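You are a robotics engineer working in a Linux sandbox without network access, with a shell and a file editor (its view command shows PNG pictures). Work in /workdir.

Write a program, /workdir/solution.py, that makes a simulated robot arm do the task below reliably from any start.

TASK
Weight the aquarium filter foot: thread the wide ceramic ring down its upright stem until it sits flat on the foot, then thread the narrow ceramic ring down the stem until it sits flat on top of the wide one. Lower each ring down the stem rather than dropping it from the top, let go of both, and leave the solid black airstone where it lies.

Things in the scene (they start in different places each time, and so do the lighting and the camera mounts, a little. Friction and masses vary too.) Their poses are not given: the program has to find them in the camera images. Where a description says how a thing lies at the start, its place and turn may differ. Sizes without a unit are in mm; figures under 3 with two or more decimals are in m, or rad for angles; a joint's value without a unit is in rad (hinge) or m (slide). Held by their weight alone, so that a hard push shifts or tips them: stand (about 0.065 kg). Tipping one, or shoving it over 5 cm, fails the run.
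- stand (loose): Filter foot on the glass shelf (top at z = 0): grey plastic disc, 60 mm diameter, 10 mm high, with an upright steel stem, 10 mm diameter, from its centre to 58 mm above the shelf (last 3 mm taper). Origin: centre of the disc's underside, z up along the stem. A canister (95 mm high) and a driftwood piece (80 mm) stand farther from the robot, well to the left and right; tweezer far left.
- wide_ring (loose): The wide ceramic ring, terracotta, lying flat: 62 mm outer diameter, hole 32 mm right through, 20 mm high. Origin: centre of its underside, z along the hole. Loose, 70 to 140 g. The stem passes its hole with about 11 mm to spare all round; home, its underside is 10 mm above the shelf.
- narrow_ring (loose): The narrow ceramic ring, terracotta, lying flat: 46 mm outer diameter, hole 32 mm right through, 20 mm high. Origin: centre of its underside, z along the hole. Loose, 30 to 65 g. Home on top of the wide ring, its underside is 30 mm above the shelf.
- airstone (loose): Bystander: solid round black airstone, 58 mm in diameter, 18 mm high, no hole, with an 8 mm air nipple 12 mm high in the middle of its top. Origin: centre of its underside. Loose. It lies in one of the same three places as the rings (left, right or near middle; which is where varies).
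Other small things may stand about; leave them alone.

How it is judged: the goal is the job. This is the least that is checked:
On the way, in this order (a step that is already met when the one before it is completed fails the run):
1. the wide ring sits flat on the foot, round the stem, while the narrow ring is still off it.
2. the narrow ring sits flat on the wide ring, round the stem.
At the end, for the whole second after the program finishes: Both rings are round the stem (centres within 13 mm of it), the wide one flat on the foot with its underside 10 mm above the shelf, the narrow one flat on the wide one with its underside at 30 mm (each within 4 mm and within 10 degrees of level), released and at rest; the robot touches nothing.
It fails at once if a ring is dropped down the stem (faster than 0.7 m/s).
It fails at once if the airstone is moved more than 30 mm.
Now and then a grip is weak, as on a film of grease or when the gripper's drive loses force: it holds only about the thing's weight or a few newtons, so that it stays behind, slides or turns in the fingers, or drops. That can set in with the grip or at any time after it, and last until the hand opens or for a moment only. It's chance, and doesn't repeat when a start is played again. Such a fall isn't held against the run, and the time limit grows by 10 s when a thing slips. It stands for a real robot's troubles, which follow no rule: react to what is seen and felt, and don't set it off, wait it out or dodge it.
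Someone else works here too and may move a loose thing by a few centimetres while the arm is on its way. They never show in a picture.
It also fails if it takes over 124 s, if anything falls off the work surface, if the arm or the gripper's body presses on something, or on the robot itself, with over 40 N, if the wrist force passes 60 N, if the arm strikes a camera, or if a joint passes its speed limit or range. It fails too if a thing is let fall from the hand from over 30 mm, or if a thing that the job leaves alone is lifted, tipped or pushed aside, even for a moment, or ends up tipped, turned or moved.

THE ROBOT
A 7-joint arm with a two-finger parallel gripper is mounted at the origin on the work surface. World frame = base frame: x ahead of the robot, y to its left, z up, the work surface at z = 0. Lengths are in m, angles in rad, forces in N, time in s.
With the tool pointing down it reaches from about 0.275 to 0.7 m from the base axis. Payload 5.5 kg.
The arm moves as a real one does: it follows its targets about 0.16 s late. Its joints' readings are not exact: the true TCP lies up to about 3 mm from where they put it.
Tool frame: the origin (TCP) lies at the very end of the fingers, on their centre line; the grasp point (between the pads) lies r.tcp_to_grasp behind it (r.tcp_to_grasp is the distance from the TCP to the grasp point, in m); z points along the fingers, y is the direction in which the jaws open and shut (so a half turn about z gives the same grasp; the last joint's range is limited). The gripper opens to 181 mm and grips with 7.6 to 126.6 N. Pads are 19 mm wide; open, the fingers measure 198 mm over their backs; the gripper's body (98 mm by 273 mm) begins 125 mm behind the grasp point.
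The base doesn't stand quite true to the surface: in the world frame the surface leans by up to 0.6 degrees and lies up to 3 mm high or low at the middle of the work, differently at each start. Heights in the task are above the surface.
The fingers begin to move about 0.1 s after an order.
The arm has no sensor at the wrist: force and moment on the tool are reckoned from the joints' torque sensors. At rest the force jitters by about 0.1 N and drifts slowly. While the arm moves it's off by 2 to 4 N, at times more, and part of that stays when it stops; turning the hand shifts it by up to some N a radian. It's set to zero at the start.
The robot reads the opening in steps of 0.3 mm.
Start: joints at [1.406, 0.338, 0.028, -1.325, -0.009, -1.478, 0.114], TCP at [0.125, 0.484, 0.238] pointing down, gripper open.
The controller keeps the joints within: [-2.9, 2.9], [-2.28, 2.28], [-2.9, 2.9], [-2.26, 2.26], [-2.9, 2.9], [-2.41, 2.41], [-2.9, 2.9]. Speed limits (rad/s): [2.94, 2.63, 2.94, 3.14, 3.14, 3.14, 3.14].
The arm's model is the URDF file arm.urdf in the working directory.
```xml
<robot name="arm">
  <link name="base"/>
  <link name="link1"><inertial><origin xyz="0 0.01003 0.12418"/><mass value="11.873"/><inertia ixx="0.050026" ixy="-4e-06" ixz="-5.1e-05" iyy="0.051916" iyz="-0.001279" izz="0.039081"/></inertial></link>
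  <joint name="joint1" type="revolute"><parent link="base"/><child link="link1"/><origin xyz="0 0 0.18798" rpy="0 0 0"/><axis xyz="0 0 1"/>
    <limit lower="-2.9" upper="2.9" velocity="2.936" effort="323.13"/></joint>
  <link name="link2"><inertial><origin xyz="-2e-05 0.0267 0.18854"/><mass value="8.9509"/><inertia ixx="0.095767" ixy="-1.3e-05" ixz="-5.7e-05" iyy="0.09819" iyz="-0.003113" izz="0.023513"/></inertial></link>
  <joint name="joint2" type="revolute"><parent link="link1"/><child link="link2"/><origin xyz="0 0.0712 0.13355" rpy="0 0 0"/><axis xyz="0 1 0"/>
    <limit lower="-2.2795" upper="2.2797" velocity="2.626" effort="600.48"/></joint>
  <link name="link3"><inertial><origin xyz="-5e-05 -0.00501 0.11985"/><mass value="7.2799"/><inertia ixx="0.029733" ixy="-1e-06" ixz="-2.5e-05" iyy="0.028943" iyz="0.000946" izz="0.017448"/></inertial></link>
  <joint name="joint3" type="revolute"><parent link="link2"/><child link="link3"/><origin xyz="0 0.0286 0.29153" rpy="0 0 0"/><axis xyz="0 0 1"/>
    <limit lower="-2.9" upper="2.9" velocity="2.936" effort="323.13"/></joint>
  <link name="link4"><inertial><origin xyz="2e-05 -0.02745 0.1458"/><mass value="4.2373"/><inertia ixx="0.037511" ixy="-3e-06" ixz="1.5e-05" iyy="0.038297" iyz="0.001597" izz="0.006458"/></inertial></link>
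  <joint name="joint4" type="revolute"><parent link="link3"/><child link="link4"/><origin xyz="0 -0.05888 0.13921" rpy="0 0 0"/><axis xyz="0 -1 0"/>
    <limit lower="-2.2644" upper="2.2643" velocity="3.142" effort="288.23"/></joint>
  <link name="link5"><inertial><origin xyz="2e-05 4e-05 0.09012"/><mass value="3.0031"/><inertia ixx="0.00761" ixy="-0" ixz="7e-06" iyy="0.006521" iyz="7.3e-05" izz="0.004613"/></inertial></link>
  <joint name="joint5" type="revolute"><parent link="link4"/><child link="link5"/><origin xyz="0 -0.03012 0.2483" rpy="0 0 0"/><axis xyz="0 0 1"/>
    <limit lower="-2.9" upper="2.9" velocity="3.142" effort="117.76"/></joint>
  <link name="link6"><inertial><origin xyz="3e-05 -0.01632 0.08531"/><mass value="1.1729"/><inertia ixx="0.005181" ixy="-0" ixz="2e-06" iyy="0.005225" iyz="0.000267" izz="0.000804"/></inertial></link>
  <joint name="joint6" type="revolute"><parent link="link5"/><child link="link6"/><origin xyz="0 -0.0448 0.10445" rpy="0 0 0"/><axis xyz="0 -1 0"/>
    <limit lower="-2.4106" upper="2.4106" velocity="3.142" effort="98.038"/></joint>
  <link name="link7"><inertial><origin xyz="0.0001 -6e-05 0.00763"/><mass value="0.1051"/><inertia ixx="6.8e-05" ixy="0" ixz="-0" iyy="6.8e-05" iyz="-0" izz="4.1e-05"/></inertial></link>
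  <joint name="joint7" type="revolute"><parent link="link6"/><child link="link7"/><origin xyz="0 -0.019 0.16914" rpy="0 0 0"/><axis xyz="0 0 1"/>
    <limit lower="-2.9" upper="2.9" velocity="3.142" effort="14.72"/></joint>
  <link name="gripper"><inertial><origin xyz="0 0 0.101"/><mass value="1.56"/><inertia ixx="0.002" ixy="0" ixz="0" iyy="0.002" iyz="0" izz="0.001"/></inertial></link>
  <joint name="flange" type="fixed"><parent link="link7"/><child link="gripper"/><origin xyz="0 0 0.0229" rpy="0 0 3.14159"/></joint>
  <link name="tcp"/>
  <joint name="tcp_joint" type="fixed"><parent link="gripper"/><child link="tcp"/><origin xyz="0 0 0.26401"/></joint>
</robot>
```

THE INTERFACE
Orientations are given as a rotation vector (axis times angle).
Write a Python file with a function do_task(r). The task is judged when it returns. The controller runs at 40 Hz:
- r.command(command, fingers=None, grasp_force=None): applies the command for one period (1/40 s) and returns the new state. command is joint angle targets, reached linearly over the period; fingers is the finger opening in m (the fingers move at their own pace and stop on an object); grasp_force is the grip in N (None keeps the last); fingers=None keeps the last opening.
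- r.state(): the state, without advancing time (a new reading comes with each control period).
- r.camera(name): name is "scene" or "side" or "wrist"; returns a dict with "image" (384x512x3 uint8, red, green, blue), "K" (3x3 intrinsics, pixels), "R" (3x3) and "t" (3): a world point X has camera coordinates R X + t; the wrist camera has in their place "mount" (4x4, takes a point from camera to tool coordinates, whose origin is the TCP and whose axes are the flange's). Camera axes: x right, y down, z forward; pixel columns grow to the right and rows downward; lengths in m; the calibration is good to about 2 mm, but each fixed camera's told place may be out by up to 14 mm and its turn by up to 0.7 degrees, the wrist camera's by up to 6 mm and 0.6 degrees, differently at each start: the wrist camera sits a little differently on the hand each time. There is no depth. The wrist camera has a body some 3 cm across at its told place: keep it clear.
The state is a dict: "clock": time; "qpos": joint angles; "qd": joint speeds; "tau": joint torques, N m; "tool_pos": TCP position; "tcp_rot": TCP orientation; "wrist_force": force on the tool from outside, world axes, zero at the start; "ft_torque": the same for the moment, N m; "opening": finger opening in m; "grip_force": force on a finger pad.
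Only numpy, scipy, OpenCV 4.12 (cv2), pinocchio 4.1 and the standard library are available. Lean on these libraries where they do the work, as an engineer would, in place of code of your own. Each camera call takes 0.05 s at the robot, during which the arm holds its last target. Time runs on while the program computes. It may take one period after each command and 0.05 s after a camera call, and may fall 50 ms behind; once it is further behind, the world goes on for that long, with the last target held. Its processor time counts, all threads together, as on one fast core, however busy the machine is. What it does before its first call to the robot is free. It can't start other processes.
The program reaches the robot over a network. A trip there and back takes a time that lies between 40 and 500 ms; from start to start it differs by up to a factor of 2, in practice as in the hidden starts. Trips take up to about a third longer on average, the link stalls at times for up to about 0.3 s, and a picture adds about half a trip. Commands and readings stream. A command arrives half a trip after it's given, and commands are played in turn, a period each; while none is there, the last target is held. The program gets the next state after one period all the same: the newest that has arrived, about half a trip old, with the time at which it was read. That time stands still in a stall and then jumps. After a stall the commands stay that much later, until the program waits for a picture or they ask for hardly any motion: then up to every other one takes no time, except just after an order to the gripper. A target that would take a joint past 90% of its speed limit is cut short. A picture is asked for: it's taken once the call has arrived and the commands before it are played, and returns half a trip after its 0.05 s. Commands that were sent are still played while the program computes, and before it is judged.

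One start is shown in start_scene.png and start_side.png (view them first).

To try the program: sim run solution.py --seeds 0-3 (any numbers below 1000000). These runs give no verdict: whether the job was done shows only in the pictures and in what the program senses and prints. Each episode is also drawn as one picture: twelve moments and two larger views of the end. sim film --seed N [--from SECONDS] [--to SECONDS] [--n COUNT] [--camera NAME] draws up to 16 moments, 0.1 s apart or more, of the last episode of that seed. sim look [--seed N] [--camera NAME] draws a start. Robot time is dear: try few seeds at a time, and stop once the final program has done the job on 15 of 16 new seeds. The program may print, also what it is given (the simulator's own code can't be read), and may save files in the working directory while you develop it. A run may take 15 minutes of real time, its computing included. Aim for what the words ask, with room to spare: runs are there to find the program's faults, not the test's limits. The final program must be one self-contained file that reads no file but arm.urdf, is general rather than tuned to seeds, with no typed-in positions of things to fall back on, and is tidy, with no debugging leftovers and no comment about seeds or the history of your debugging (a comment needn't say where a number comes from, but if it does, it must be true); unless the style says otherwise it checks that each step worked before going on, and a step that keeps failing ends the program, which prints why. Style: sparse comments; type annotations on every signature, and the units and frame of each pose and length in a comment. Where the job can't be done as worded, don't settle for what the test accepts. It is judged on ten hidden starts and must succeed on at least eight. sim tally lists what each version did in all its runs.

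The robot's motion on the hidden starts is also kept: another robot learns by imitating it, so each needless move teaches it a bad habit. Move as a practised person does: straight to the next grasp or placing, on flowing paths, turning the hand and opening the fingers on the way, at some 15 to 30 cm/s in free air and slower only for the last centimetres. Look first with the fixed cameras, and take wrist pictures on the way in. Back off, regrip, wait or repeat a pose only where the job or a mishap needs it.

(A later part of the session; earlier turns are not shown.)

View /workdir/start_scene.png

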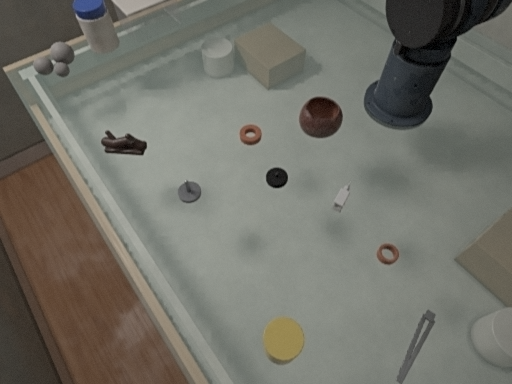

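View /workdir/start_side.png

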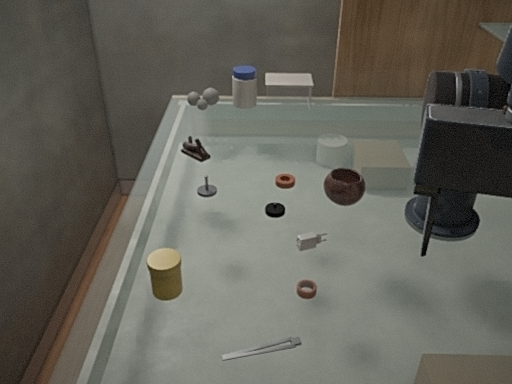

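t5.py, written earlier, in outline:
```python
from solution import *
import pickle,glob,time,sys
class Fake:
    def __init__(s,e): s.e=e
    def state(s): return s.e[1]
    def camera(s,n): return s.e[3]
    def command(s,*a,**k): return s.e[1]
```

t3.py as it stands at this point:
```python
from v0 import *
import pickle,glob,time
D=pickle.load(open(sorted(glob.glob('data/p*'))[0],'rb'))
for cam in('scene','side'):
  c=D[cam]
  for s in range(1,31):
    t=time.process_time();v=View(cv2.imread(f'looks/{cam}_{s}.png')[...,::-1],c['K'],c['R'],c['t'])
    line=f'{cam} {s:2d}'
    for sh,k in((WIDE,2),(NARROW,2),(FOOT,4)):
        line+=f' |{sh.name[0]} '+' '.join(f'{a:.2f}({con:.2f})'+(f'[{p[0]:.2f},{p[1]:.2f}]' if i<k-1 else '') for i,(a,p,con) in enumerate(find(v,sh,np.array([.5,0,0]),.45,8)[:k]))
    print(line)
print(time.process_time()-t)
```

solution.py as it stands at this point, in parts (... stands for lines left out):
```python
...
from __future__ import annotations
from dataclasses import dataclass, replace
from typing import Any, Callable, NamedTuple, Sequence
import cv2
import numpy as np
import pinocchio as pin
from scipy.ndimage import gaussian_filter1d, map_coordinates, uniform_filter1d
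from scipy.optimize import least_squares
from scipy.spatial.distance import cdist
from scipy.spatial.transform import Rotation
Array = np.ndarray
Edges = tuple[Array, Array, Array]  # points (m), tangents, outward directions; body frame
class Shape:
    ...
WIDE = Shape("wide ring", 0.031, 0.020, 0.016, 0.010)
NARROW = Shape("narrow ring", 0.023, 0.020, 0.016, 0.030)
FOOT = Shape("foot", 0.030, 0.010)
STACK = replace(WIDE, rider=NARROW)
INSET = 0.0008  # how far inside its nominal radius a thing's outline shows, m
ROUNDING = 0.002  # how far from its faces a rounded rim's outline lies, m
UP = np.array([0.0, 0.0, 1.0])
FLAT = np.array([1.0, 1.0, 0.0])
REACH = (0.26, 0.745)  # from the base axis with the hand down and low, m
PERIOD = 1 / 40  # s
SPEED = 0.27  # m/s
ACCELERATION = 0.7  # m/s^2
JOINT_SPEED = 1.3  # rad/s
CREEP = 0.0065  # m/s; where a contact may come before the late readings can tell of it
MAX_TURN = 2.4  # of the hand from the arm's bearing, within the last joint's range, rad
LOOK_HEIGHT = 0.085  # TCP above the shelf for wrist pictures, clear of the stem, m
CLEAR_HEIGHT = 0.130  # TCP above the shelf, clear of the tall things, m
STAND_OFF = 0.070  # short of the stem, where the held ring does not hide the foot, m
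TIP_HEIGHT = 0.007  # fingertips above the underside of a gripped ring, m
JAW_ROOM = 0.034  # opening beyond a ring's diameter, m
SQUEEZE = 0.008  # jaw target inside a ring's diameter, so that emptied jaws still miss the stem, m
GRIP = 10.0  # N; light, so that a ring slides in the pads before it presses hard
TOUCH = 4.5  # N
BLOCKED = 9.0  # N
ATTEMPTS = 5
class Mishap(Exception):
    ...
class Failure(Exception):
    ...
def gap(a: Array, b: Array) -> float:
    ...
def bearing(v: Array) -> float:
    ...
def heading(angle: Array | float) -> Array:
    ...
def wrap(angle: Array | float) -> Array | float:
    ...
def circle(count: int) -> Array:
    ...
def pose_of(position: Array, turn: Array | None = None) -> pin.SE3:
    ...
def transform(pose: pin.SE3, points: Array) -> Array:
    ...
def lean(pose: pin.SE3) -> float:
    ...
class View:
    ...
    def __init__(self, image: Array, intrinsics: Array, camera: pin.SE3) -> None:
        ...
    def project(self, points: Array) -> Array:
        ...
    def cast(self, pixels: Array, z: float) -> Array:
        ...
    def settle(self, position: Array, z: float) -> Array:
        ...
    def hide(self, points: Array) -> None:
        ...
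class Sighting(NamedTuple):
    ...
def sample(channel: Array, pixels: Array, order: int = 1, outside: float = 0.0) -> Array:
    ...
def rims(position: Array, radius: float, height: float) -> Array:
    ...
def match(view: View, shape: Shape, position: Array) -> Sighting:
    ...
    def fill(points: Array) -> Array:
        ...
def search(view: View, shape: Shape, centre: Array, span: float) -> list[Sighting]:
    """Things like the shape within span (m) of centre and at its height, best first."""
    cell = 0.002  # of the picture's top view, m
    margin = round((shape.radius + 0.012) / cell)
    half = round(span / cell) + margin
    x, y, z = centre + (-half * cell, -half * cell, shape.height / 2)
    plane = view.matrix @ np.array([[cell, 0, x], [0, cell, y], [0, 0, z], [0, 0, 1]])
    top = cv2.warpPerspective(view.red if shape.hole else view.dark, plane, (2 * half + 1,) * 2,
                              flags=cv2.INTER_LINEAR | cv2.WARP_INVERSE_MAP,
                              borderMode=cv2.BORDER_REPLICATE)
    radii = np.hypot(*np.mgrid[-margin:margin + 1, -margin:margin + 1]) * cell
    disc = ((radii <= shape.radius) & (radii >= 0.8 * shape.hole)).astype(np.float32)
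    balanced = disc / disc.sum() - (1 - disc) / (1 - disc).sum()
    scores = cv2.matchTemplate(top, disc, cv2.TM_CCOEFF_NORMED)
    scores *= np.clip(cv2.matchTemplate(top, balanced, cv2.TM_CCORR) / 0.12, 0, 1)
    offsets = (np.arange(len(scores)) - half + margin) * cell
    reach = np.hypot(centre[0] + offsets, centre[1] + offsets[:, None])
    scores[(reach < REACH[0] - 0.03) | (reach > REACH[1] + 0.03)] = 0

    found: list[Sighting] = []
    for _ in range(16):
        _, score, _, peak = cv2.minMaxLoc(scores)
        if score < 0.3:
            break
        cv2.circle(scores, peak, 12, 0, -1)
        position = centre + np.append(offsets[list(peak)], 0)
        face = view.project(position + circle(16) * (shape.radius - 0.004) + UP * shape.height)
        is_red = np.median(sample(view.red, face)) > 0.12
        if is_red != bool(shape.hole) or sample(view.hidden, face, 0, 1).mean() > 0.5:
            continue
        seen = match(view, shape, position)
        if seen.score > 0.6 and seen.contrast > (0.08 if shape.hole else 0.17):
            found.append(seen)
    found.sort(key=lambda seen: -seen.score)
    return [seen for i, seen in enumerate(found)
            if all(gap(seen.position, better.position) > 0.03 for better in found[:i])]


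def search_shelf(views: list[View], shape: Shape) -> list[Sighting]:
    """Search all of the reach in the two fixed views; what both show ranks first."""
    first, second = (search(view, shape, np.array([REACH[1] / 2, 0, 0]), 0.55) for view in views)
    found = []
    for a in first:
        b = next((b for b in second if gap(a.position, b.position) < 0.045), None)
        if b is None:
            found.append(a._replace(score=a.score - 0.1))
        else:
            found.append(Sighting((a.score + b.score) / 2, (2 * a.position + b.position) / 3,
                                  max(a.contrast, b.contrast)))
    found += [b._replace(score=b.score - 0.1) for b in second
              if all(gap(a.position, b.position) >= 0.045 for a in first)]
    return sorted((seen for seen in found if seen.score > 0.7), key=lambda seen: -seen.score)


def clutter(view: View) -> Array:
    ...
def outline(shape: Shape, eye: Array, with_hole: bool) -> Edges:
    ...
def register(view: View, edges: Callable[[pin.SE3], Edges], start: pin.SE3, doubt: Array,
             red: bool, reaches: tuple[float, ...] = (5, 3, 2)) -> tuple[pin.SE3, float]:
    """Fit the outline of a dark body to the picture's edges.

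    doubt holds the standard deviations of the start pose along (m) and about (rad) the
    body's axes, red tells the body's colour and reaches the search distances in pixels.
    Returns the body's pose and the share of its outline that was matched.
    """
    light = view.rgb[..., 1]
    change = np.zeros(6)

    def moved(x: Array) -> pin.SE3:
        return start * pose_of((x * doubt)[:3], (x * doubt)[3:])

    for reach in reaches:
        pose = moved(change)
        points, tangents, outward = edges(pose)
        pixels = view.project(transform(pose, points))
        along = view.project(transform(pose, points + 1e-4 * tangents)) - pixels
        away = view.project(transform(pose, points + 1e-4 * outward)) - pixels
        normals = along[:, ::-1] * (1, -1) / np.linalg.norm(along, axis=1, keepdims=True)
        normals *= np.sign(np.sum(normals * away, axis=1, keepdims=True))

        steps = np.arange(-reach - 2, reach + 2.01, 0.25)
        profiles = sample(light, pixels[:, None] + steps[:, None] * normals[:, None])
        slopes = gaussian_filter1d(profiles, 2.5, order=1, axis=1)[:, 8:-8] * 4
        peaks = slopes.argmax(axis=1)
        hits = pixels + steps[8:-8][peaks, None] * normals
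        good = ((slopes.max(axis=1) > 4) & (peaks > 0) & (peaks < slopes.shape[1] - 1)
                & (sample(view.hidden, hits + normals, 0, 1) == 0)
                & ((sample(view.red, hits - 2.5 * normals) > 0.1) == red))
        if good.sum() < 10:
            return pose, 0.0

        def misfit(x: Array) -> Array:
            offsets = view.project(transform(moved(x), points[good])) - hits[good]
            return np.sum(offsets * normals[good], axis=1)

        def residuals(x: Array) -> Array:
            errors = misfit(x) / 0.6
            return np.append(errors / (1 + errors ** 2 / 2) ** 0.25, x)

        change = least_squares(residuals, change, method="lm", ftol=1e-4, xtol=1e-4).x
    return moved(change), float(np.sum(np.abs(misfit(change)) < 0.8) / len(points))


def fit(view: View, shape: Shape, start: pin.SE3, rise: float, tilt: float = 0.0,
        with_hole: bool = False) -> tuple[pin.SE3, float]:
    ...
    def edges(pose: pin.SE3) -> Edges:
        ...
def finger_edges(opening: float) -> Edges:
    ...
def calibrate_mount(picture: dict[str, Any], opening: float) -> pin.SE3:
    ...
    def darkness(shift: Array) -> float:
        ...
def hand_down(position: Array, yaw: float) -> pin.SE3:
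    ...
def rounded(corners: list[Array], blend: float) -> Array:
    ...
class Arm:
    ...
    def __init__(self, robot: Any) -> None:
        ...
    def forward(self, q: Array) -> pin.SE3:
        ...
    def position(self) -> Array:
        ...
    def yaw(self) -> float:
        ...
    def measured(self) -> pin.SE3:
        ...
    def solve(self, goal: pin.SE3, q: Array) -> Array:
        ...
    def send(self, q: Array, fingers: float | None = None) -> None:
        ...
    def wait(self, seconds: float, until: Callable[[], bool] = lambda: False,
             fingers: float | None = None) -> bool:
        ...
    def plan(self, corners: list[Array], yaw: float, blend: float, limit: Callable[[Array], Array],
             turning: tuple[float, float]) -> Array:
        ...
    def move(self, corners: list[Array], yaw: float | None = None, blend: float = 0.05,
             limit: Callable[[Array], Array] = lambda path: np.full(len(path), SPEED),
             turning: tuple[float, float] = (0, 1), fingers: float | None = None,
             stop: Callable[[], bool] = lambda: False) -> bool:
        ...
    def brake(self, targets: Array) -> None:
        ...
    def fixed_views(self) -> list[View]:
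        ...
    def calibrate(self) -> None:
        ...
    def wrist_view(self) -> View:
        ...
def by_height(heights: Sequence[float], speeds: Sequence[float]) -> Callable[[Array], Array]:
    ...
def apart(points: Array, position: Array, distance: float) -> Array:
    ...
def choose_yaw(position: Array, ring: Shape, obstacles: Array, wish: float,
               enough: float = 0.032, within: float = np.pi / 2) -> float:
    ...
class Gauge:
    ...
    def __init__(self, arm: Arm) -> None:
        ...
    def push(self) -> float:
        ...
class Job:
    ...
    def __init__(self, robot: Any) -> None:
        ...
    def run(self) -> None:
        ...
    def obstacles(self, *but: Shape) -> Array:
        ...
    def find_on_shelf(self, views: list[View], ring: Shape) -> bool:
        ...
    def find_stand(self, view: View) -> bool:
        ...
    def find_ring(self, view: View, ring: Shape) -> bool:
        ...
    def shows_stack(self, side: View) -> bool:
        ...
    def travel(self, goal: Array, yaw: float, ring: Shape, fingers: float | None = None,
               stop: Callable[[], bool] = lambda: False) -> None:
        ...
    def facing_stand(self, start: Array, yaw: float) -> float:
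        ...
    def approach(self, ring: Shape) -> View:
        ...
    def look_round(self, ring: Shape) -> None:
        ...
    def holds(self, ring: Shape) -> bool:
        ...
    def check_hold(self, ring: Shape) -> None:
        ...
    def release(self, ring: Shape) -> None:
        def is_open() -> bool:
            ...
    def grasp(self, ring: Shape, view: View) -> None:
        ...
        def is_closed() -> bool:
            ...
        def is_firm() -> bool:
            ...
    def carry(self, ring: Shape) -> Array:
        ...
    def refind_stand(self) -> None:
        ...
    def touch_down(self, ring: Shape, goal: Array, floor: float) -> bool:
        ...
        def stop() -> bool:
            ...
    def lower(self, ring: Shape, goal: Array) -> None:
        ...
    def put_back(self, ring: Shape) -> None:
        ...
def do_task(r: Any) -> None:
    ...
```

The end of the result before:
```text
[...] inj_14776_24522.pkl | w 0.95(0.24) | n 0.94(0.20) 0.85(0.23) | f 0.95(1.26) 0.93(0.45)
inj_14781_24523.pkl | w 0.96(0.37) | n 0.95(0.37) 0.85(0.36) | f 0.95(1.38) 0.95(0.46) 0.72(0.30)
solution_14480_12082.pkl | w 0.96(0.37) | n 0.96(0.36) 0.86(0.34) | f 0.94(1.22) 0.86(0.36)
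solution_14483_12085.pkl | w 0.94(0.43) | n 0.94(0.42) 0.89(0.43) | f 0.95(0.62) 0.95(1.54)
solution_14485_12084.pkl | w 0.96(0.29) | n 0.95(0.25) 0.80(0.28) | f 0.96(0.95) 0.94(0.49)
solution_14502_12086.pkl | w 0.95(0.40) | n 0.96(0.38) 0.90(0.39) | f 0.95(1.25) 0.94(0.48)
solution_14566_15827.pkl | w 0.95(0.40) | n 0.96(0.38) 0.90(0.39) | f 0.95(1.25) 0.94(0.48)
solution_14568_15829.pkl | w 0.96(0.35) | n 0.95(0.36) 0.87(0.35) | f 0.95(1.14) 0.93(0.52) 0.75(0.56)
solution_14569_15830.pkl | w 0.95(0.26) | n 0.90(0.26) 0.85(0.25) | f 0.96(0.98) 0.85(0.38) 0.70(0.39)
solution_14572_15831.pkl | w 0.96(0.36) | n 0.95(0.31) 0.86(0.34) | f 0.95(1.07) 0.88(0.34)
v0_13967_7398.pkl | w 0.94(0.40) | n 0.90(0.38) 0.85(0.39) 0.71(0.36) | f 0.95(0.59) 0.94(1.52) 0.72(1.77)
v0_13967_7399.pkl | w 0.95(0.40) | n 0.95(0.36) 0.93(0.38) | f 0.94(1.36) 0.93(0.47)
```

```bash
cd /workdir; cat > t12.py <<'E'
from t5 import *
def views(C): return [View(e[3]['image'],e[3]['K'],pin.SE3(e[3]['R'],e[3]['t']).inverse()) for e in C]
C=[e for e in pickle.load(open('data/inj_14767_24521.pkl','rb')) if e[0]=='cam']; v=views(C[-1:])[0]
p=v.cast(np.array([1655/1.3-1024,267/1.3]),.01)*FLAT; print(p,match(v,NARROW,p))
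np.set_printoptions(precision=2); print(sample(v.red,v.project(p+circle(16)*.019+UP*.02)))
a=C[-1][3]['image'][170:250,170:290,::-1]
C=[e for e in pickle.load(open('data/inj_14773_24524.pkl','rb')) if e[0]=='cam']
for v in views(C[:2]):
  for sh in(FOOT,NARROW): print([(round(s.score,2),round(s.contrast,2),s.position[:2]) for s in search(v,sh,np.array([.37,0,0]),.55)])
cv2.imwrite('m.png',np.hstack([cv2.resize(x,(720,480),interpolation=cv2.INTER_CUBIC) for x in(a,C[0][3]['image'][160:240,200:320,::-1],C[1][3]['image'][165:245,200:320,::-1])]))
E
python3 t12.py
```

View /workdir/m.png

```text
[0.6 0.  0. ] Sighting(score=0.9717075228691101, position=array([0.6, 0. , 0. ]), contrast=0.18424521386623383)
[0.12 0.14 0.16 0.15 0.14 0.17 0.18 0.14 0.1  0.08 0.07 0.06 0.08 0.09 0.1  0.11]
[(0.95, 1.31, array([ 0.57, -0.22])), (0.91, 0.45, array([ 0.58, -0.01]))]
[(0.82, 0.31, array([0.55, 0.1 ]))]
[(0.9, 1.45, array([ 0.59, -0.23])), (0.68, 1.46, array([0.25, 0.12])), (0.64, 0.22, array([ 0.59, -0.02])), (0.6, 0.39, array([0.39, 0.14]))]
[(0.85, 0.3, array([ 0.49, -0.02])), (0.8, 0.3, array([0.56, 0.1 ])), (0.72, 0.33, array([ 0.24, -0.21]))]
```

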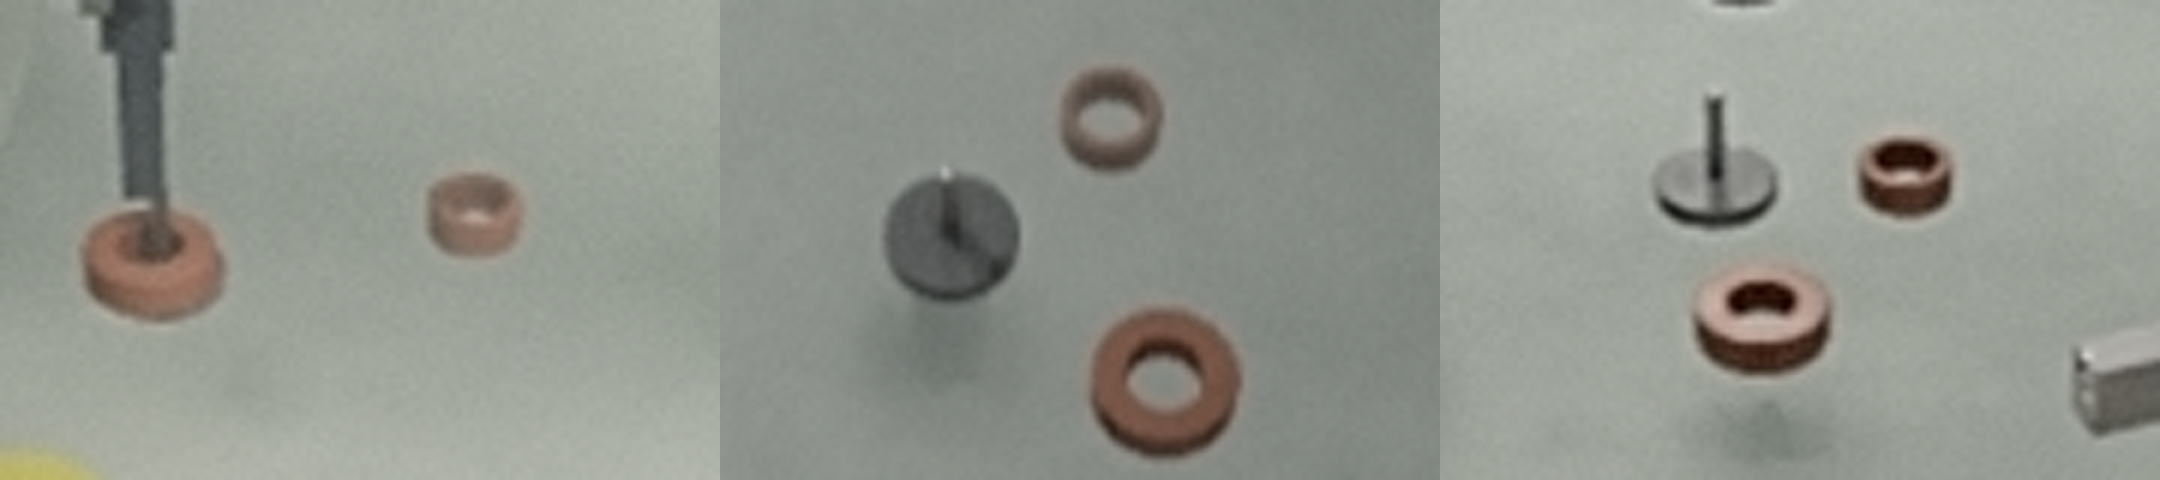

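```bash
cd /workdir; cat > edit.py <<'E'
s=open('solution.py').read()
def rep(a,b):
    global s
    assert s.count(a)==1,a
    s=s.replace(a,b)
def cut(a,b,new):
    global s
    i=s.index(a); j=s.index(b,i); s=s[:i]+new+s[j:]
cut('        face = view.project(position + circle(16)','        seen = match','''        face = view.project(position + circle(16) * (shape.radius - 0.004) + UP * shape.height)
        around = view.project(position + circle(16) * (shape.radius + 0.02))
        redness = np.median(sample(view.red, face)) - np.median(sample(view.red, around))
        if (redness < 0.05 if shape.hole else redness > 0.15) or sample(view.hidden, face, 0, 1).mean() > 0.5:
            continue
''')
rep('seen.contrast > (0.08 if shape.hole else 0.17)','seen.contrast > (0.06 if shape.hole else 0.17)')
cut('            found.append(Sighting((a.score','    found += [b','''            low, high = sorted((a.score, b.score))
            found.append(Sighting(high - 0.1 + 0.3 * (low - 0.6), (2 * a.position + b.position) / 3,
                                  max(a.contrast, b.contrast)))
''')
rep('''    light = view.rgb[..., 1]
''','''    light = view.rgb[..., 1]
    reddish = np.median(view.red[::8, ::8]) + 0.11
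''')
rep('2.5 * normals) > 0.1) == red','2.5 * normals) > reddish) == red')
open('solution.py','w').write(s)
E
python3 edit.py; for s in $(seq 31 100); do for c in scene side; do f=$(sim look --seed $s --camera $c | awk '{print $2}'); mv $f looks/${c}_$s.png; done; done
cat > t13.py <<'E'
from t5 import *
import solution as S
S.REACH=(.26,.76)
D=pickle.load(open(sorted(glob.glob('data/p*'))[0],'rb'))
for s in range(1,101):
  line=f'{s:3d}';bad=False
  for cam in('scene','side'):
    c=D[cam]; v=View(cv2.imread(f'looks/{cam}_{s}.png')[...,::-1],c['K'],pin.SE3(c['R'],c['t']).inverse())
    W,N,F=[search(v,sh,np.array([.37,0,0]),.55) for sh in(WIDE,NARROW,FOOT)]
    N=[n for n in N if not W or gap(n.position,W[0].position)>.05]
    line+=f' || {cam}'+''.join(' |'+' '.join(f'{x.score:.2f}({x.contrast:.2f})' for x in X[:k]) for X,k in((W,2),(N,2),(F,3)))
    if cam=='scene': bad=not W or not N or len(F)<2 or min(W[0].score,N[0].score,F[1].score)<.89 or (len(F)>2 and F[2].score>.77) or (len(W)>1 and W[1].score>.8) or (len(N)>1 and N[1].score>.8) or min(F[0].contrast,F[1].contrast)<.25 or abs(F[0].contrast-F[1].contrast)<.35 or N[0].contrast<.15
  if bad: print(line)
E
python3 t13.py
```

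```text
  8 || scene |0.94(0.20) |0.94(0.17) |0.97(0.98) 0.81(0.27) 0.61(0.22) || side |0.93(0.26) |0.93(0.25) |0.96(0.88) 0.87(0.37) 0.76(0.36)
 12 || scene |0.95(0.32) 0.69(0.22) |0.96(0.13) |0.93(1.31) 0.89(0.44) 0.63(0.96) || side |0.80(0.21) 0.70(0.27) |0.85(0.30) 0.68(0.31) |0.90(1.45) 0.71(0.50) 0.66(1.61)
 16 || scene |0.97(0.35) 0.68(0.21) |0.93(0.22) 0.63(0.25) |0.94(1.33) 0.91(0.36) 0.78(0.18) || side |0.86(0.31) 0.74(0.40) |0.86(0.31) 0.74(0.42) |0.91(1.47) 0.80(0.34) 0.66(1.57)
 19 || scene |0.97(0.33) 0.68(0.19) |0.93(0.25) |0.93(1.21) 0.87(0.37) 0.74(1.24) || side |0.85(0.27) 0.69(0.26) |0.86(0.35) 0.74(0.35) |0.87(1.21) 0.84(0.41) 0.70(1.63)
 25 || scene |0.92(0.32) 0.73(0.19) |0.92(0.25) 0.62(0.19) |0.93(1.25) 0.88(0.37) 0.71(1.27) || side |0.95(0.28) |0.95(0.25) |0.95(0.89) 0.76(0.38) 0.74(0.26)
 27 || scene |0.95(0.31) 0.67(0.16) |0.95(0.22) 0.69(0.18) |0.93(0.40) 0.92(1.24) 0.79(0.55) || side |0.95(0.36) 0.75(0.22) |0.93(0.33) 0.76(0.30) |0.90(1.21) 0.90(0.44) 0.73(0.79)
 37 || scene |0.96(0.30) |0.96(0.22) |0.95(0.81) 0.95(0.39) 0.82(0.51) || side |0.96(0.36) 0.77(0.23) |0.97(0.32) |0.97(0.83) 0.93(0.40) 0.66(0.55)
 51 || scene |0.98(0.31) 0.81(0.18) |0.98(0.24) |0.97(0.90) 0.94(0.30) 0.70(0.71) || side |0.97(0.41) 0.82(0.30) |0.97(0.39) 0.73(0.24) |0.95(1.13) 0.91(0.35) 0.75(0.29)
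 59 || scene |0.97(0.33) 0.80(0.21) |0.97(0.30) 0.61(0.17) |0.96(1.00) 0.95(0.29) 0.62(0.31) || side |0.96(0.38) 0.82(0.28) |0.95(0.38) 0.61(0.18) |0.95(1.20) 0.89(0.39) 0.87(0.68)
 60 || scene |0.96(0.21) |0.97(0.15) |0.96(0.82) 0.73(0.90) || side |0.86(0.22) 0.70(0.19) |0.86(0.31) 0.74(0.20) |0.85(1.16) 0.82(0.37) 0.68(1.55)
 68 || scene |0.96(0.18) |0.96(0.18) |0.96(0.81) 0.84(0.21) 0.72(0.80) || side |0.82(0.30) 0.75(0.21) |0.84(0.32) 0.72(0.20) |0.87(1.28) 0.82(0.40) 0.71(1.63)
 70 || scene |0.95(0.27) 0.72(0.16) |0.91(0.25) 0.64(0.23) |0.96(1.34) 0.67(1.36) 0.64(0.32) || side |0.92(0.22) 0.73(0.12) |0.91(0.22) |0.96(0.85) 0.88(0.37) 0.78(0.42)
 80 || scene |0.97(0.29) |0.97(0.21) |0.97(0.90) 0.94(0.37) 0.82(0.55) || side |0.88(0.38) 0.70(0.36) |0.89(0.35) 0.75(0.38) |0.89(1.24) 0.73(0.31) 0.68(0.21)
 81 || scene |0.95(0.25) |0.95(0.21) |0.93(0.82) 0.87(0.29) 0.64(0.39) || side |0.89(0.39) 0.70(0.30) |0.88(0.41) 0.68(0.34) |0.89(1.20) 0.87(0.48)
 85 || scene |0.97(0.25) |0.97(0.20) |0.97(0.81) 0.95(0.36) 0.77(0.44) || side |0.96(0.32) 0.78(0.19) |0.96(0.27) |0.97(1.00) 0.88(0.42) 0.74(0.19)
 91 || scene |0.98(0.33) 0.75(0.18) |0.94(0.30) 0.64(0.14) |0.95(1.06) 0.93(0.41) 0.78(0.46) || side |0.96(0.39) 0.78(0.25) |0.94(0.39) 0.75(0.24) |0.94(1.17) 0.92(0.41) 0.74(1.53)
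 94 || scene |0.95(0.31) 0.70(0.22) |0.91(0.26) 0.64(0.21) |0.92(1.16) 0.88(0.31) 0.69(0.84) || side |0.94(0.36) 0.77(0.25) |0.94(0.36) 0.75(0.30) |0.94(1.21) 0.87(0.36) 0.64(0.58)
```

```bash
cd /workdir; python3 -c "
import cv2,numpy as np
cv2.imwrite('m.png',np.vstack([np.hstack([cv2.imread(f'looks/{c}_{s}.png') for s in (60,70,59,37)]) for c in ('scene','side')]))"
```

View /workdir/m.png

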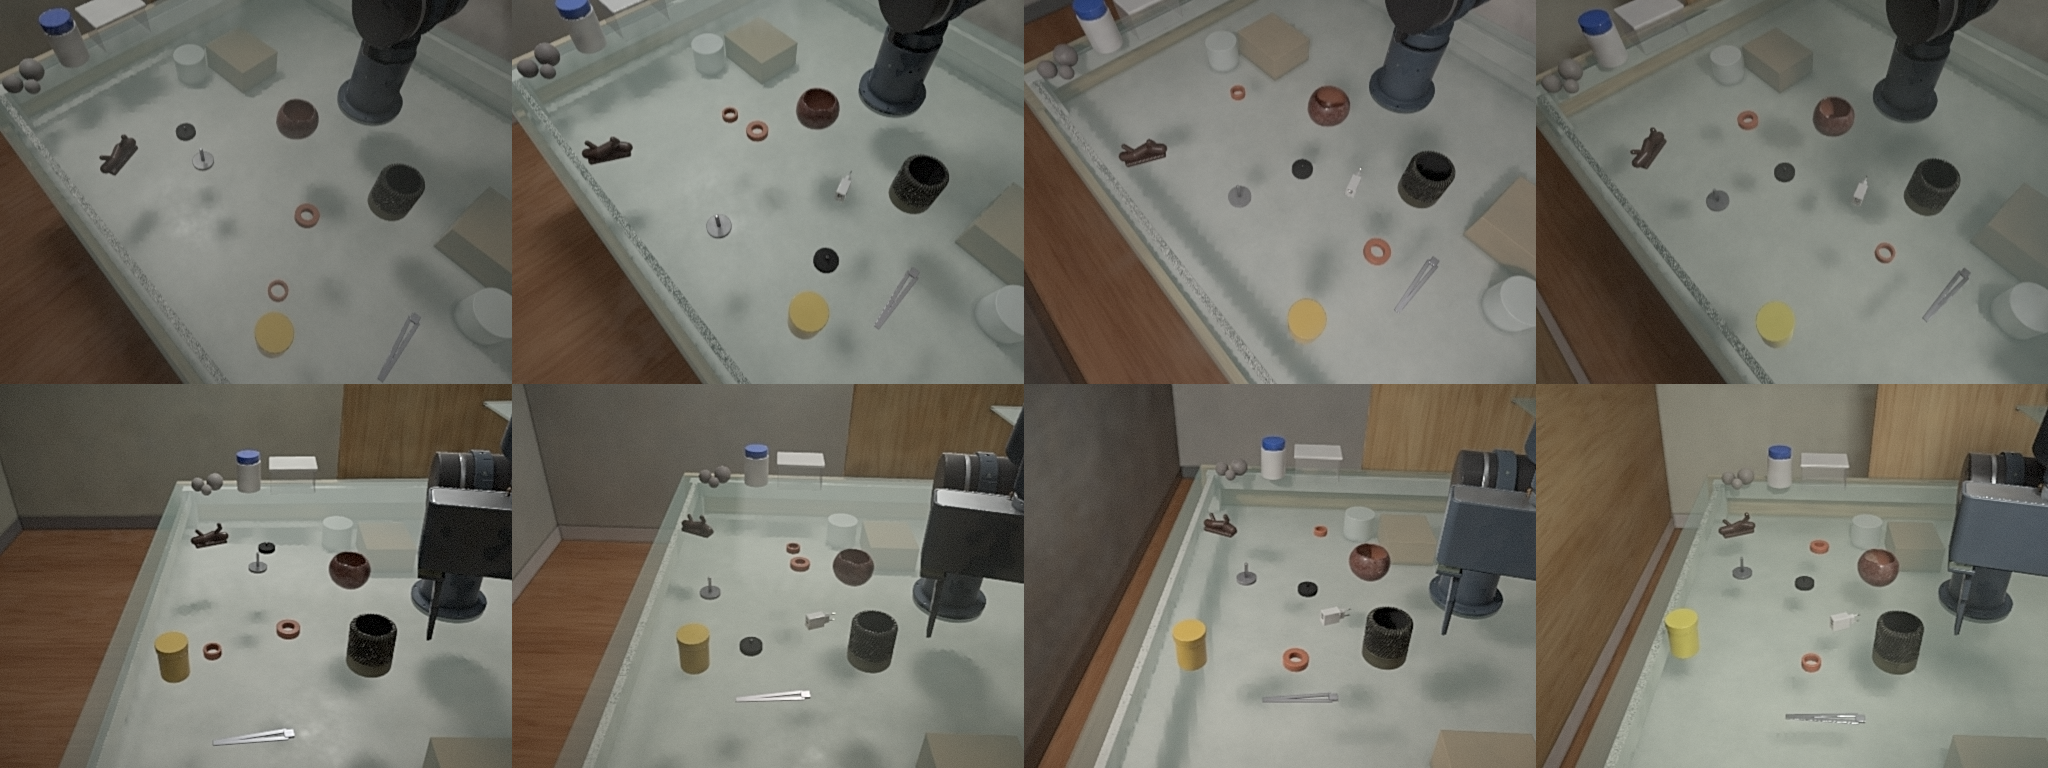

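```bash
cd /workdir; cat > t14.py <<'E'
from t5 import *
import solution as S
np.set_printoptions(precision=2)
def col(v,p):
    L=np.log(v.rgb); f=v.project(p+circle(16)*.022+UP*.01); a=v.project(p+circle(16)*.05)
    g=lambda c:np.median(sample(c,f))-np.median(sample(c,a))
    return np.array([g(L[...,0]-L[...,2]),g(L[...,0]+L[...,2]-2*L[...,1]),g(v.red)])
for f in sorted(glob.glob('data/[svi]*.pkl')):
    C=[e for e in pickle.load(open(f,'rb')) if e[0]=='cam' and e[2]=='wrist']; m=calibrate_mount(C[0][3],.181)
    e=[e for e in C if .058<e[1]['opening']<.064][:1]
    if not e: continue
    v,a=view_of(e[0],m); h=a.measured.translation*FLAT
    s=[x for x in search(v,FOOT,h,.1) if x.contrast<1][0]; c=col(v,s.position)
    v.dark=np.log(v.rgb)@np.array([1,-2,1],'f4')*4
    s2=search(v,FOOT,s.position,.07)
    print(f[5:],round(s.score,2),round(s.contrast,2),c,[(round(x.score,2),round(x.contrast,2),round(gap(x.position,s.position)*1e3,1)) for x in s2])
D=pickle.load(open(sorted(glob.glob('data/p*'))[0],'rb'))
T=[];F=[]
for s in range(1,101):
  for cam in('scene','side'):
    c=D[cam]; v=View(cv2.imread(f'looks/{cam}_{s}.png')[...,::-1],c['K'],pin.SE3(c['R'],c['t']).inverse())
    for i,x in enumerate(search(v,FOOT,np.array([.37,0,0]),.55)):
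        if x.score>.72: (T if i<2 and x.score>.85 else F).append([x.score,x.contrast,*col(v,x.position),*x.position[:2],s,cam=='side'])
T=np.array(T);print(np.percentile(T,[0,1,50,99,100],axis=0)[:,:7]); F=np.array(F);print(F[np.argsort(-F[:,0])][:50])
E
python3 t14.py
```

```text
inj_14634_19762.pkl 0.96 0.46 [-0.01  0.07  0.03] [(0.95, 0.26, 1.2)]
inj_14635_19759.pkl 0.92 0.49 [-0.02  0.04  0.01] []
inj_14640_19757.pkl 0.89 0.44 [-0.02  0.09  0.03] [(0.88, 0.35, 3.2)]
inj_14651_19758.pkl 0.9 0.52 [-0.04  0.07  0.01] [(0.9, 0.28, 3.1)]
inj_14767_24521.pkl 0.93 0.45 [-0.02  0.09  0.03] [(0.95, 0.35, 0.0)]
inj_14773_24524.pkl 0.92 0.49 [-0.02  0.04  0.01] []
inj_14776_24522.pkl 0.9 0.52 [-0.04  0.07  0.02] [(0.9, 0.28, 2.0)]
inj_14781_24523.pkl 0.96 0.46 [-0.01  0.07  0.03] [(0.95, 0.26, 0.0)]
solution_14480_12082.pkl 0.95 0.41 [-0.03  0.1   0.04] [(0.95, 0.39, 1.2)]
solution_14483_12085.pkl 0.97 0.67 [-0.01  0.07  0.03] [(0.85, 0.3, 3.7), (0.67, 0.41, 102.1)]
solution_14485_12084.pkl 0.96 0.48 [-0.03  0.06  0.02] [(0.95, 0.21, 1.2)]
solution_14502_12086.pkl 0.91 0.57 [-0.01  0.05  0.02] [(0.86, 0.19, 3.6)]
solution_14566_15827.pkl 0.92 0.57 [-0.01  0.05  0.02] [(0.87, 0.2, 3.6)]
solution_14568_15829.pkl 0.96 0.55 [-0.03  0.03  0.  ] []
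solution_14569_15830.pkl 0.93 0.46 [-0.05  0.07  0.01] [(0.96, 0.27, 0.0), (0.87, 0.25, 89.7)]
solution_14572_15831.pkl 0.95 0.44 [-0.01  0.06  0.03] [(0.96, 0.23, 1.2)]
v0_13967_7398.pkl 0.95 0.63 [-0.02  0.03  0.01] []
v0_13967_7399.pkl 0.93 0.53 [0.01 0.04 0.03] [(0.85, 0.17, 4.4)]
[[ 0.85  0.28 -0.05 -0.04 -0.01  0.41 -0.33]
 [ 0.86  0.29 -0.04 -0.04 -0.01  0.43 -0.3 ]
 [ 0.94  0.81  0.01  0.03  0.02  0.56  0.02]
 [ 0.98  1.57  0.06  0.1   0.04  0.73  0.3 ]
 [ 0.98  1.74  0.07  0.11  0.05  0.75  0.34]]
[[  0.87   0.68   0.36   0.06   0.21   0.3   -0.22  59.     1.  ]
 [  0.86   0.53   0.03  -0.04  -0.01   0.29  -0.19  22.     1.  ]
 [  0.85   0.77   0.31   0.06   0.2    0.28  -0.2   63.     1.  ]
 [  0.85   0.37  -0.     0.03   0.02   0.69   0.05  75.     1.  ]
 [  0.85   1.16   0.02  -0.01   0.     0.54  -0.22  60.     1.  ]
 [  0.84   0.21  -0.01   0.04   0.01   0.65   0.03  68.     0.  ]
 [  0.84   0.38   0.     0.06   0.03   0.57   0.06  50.     1.  ]
 [  0.84   0.41  -0.     0.04   0.02   0.76   0.09  19.     1.  ]
 [  0.83   0.52   0.01  -0.05  -0.03   0.29  -0.26   7.     1.  ]
 [  0.83   0.25   0.41   0.21   0.31   0.43  -0.21  10.     1.  ]
 [  0.83   0.4    0.02   0.02   0.02   0.69  -0.03  72.     1.  ]
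 [  0.82   0.68   0.35   0.05   0.22   0.3   -0.21  92.     1.  ]
 [  0.82   0.32  -0.01   0.02   0.01   0.72   0.11  49.     1.  ]
 [  0.82   0.54   0.1    0.04   0.06   0.25  -0.15  10.     1.  ]
 [  0.82   0.51   0.08   0.02   0.04   0.23  -0.11  37.     0.  ]
 [  0.82   0.4   -0.01   0.07   0.03   0.68   0.08  68.     1.  ]
 [  0.82   0.4    0.01   0.06   0.03   0.58  -0.07  67.     1.  ]
 [  0.82   0.55   0.09  -0.     0.04   0.21  -0.08  80.     0.  ]
 [  0.82   0.37  -0.02   0.03   0.     0.56  -0.1   60.     1.  ]
 [  0.81   0.27  -0.03   0.05   0.01   0.53   0.2    8.     0.  ]
 [  0.81   1.83  -0.06   0.1    0.01   0.27   0.15  21.     1.  ]
 [  0.81   1.85  -0.04   0.06  -0.     0.23   0.11   1.     1.  ]
 [  0.81   0.86   0.5    0.16   0.32   0.3   -0.25  61.     1.  ]
 [  0.81   0.79   0.44   0.16   0.27   0.25  -0.2   57.     1.  ]
 [  0.81   0.41  -0.     0.02   0.01   0.72   0.11  98.     1.  ]
 [  0.8    1.64  -0.04   0.06  -0.     0.25   0.12  63.     1.  ]
 [  0.8    0.41  -0.02   0.09   0.03   0.71   0.02  42.     1.  ]
 [  0.8    0.34  -0.01   0.04   0.01   0.58   0.05  16.     1.  ]
 [  0.8    0.47   0.08  -0.     0.04   0.31  -0.16  49.     1.  ]
 [  0.8    0.32  -0.01   0.02   0.     0.66  -0.07  88.     1.  ]
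 [  0.79   0.33  -0.01   0.05   0.02   0.7    0.15  41.     1.  ]
 [  0.79   0.41  -0.01   0.08   0.03   0.59   0.05  73.     1.  ]
 [  0.79   0.55   0.34   0.05   0.19   0.25  -0.1   27.     0.  ]
 [  0.78   1.66  -0.07   0.06  -0.01   0.28   0.13  59.     1.  ]
 [  0.78   0.43   0.     0.04   0.02   0.71   0.01  21.     1.  ]
 [  0.78   1.56  -0.06   0.1    0.02   0.24   0.15 100.     1.  ]
 [  0.78   0.46   0.19   0.07   0.13   0.23  -0.1   91.     0.  ]
 [  0.78   0.42   0.21   0.1    0.15   0.49  -0.22  70.     1.  ]
 [  0.78   0.56   0.11   0.03   0.06   0.25  -0.17  41.     1.  ]
 [  0.78   1.59  -0.05   0.06  -0.01   0.26   0.14  47.     1.  ]
 [  0.78   1.56  -0.06   0.07   0.     0.26   0.13  72.     1.  ]
 [  0.78   0.29  -0.02   0.09   0.04   0.73  -0.01   3.     1.  ]
 [  0.77   0.44   0.1    0.02   0.06   0.2   -0.12  85.     0.  ]
 [  0.77   0.49   0.09  -0.02   0.02   0.29  -0.21  93.     1.  ]
 [  0.77   0.34  -0.01   0.07   0.03   0.68   0.07  84.     1.  ]
 [  0.77   0.63   0.13   0.05   0.08   0.27  -0.15  75.     1.  ]
 [  0.77   0.72   0.37   0.07   0.22   0.24  -0.16  75.     0.  ]
 [  0.76   0.38   0.28   0.14   0.21   0.56  -0.08  25.     1.  ]
 [  0.76   1.75  -0.05   0.08   0.01   0.23   0.13  56.     1.  ]
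 [  0.76   0.32   0.01   0.04   0.02   0.68  -0.04  30.     1.  ]]
```

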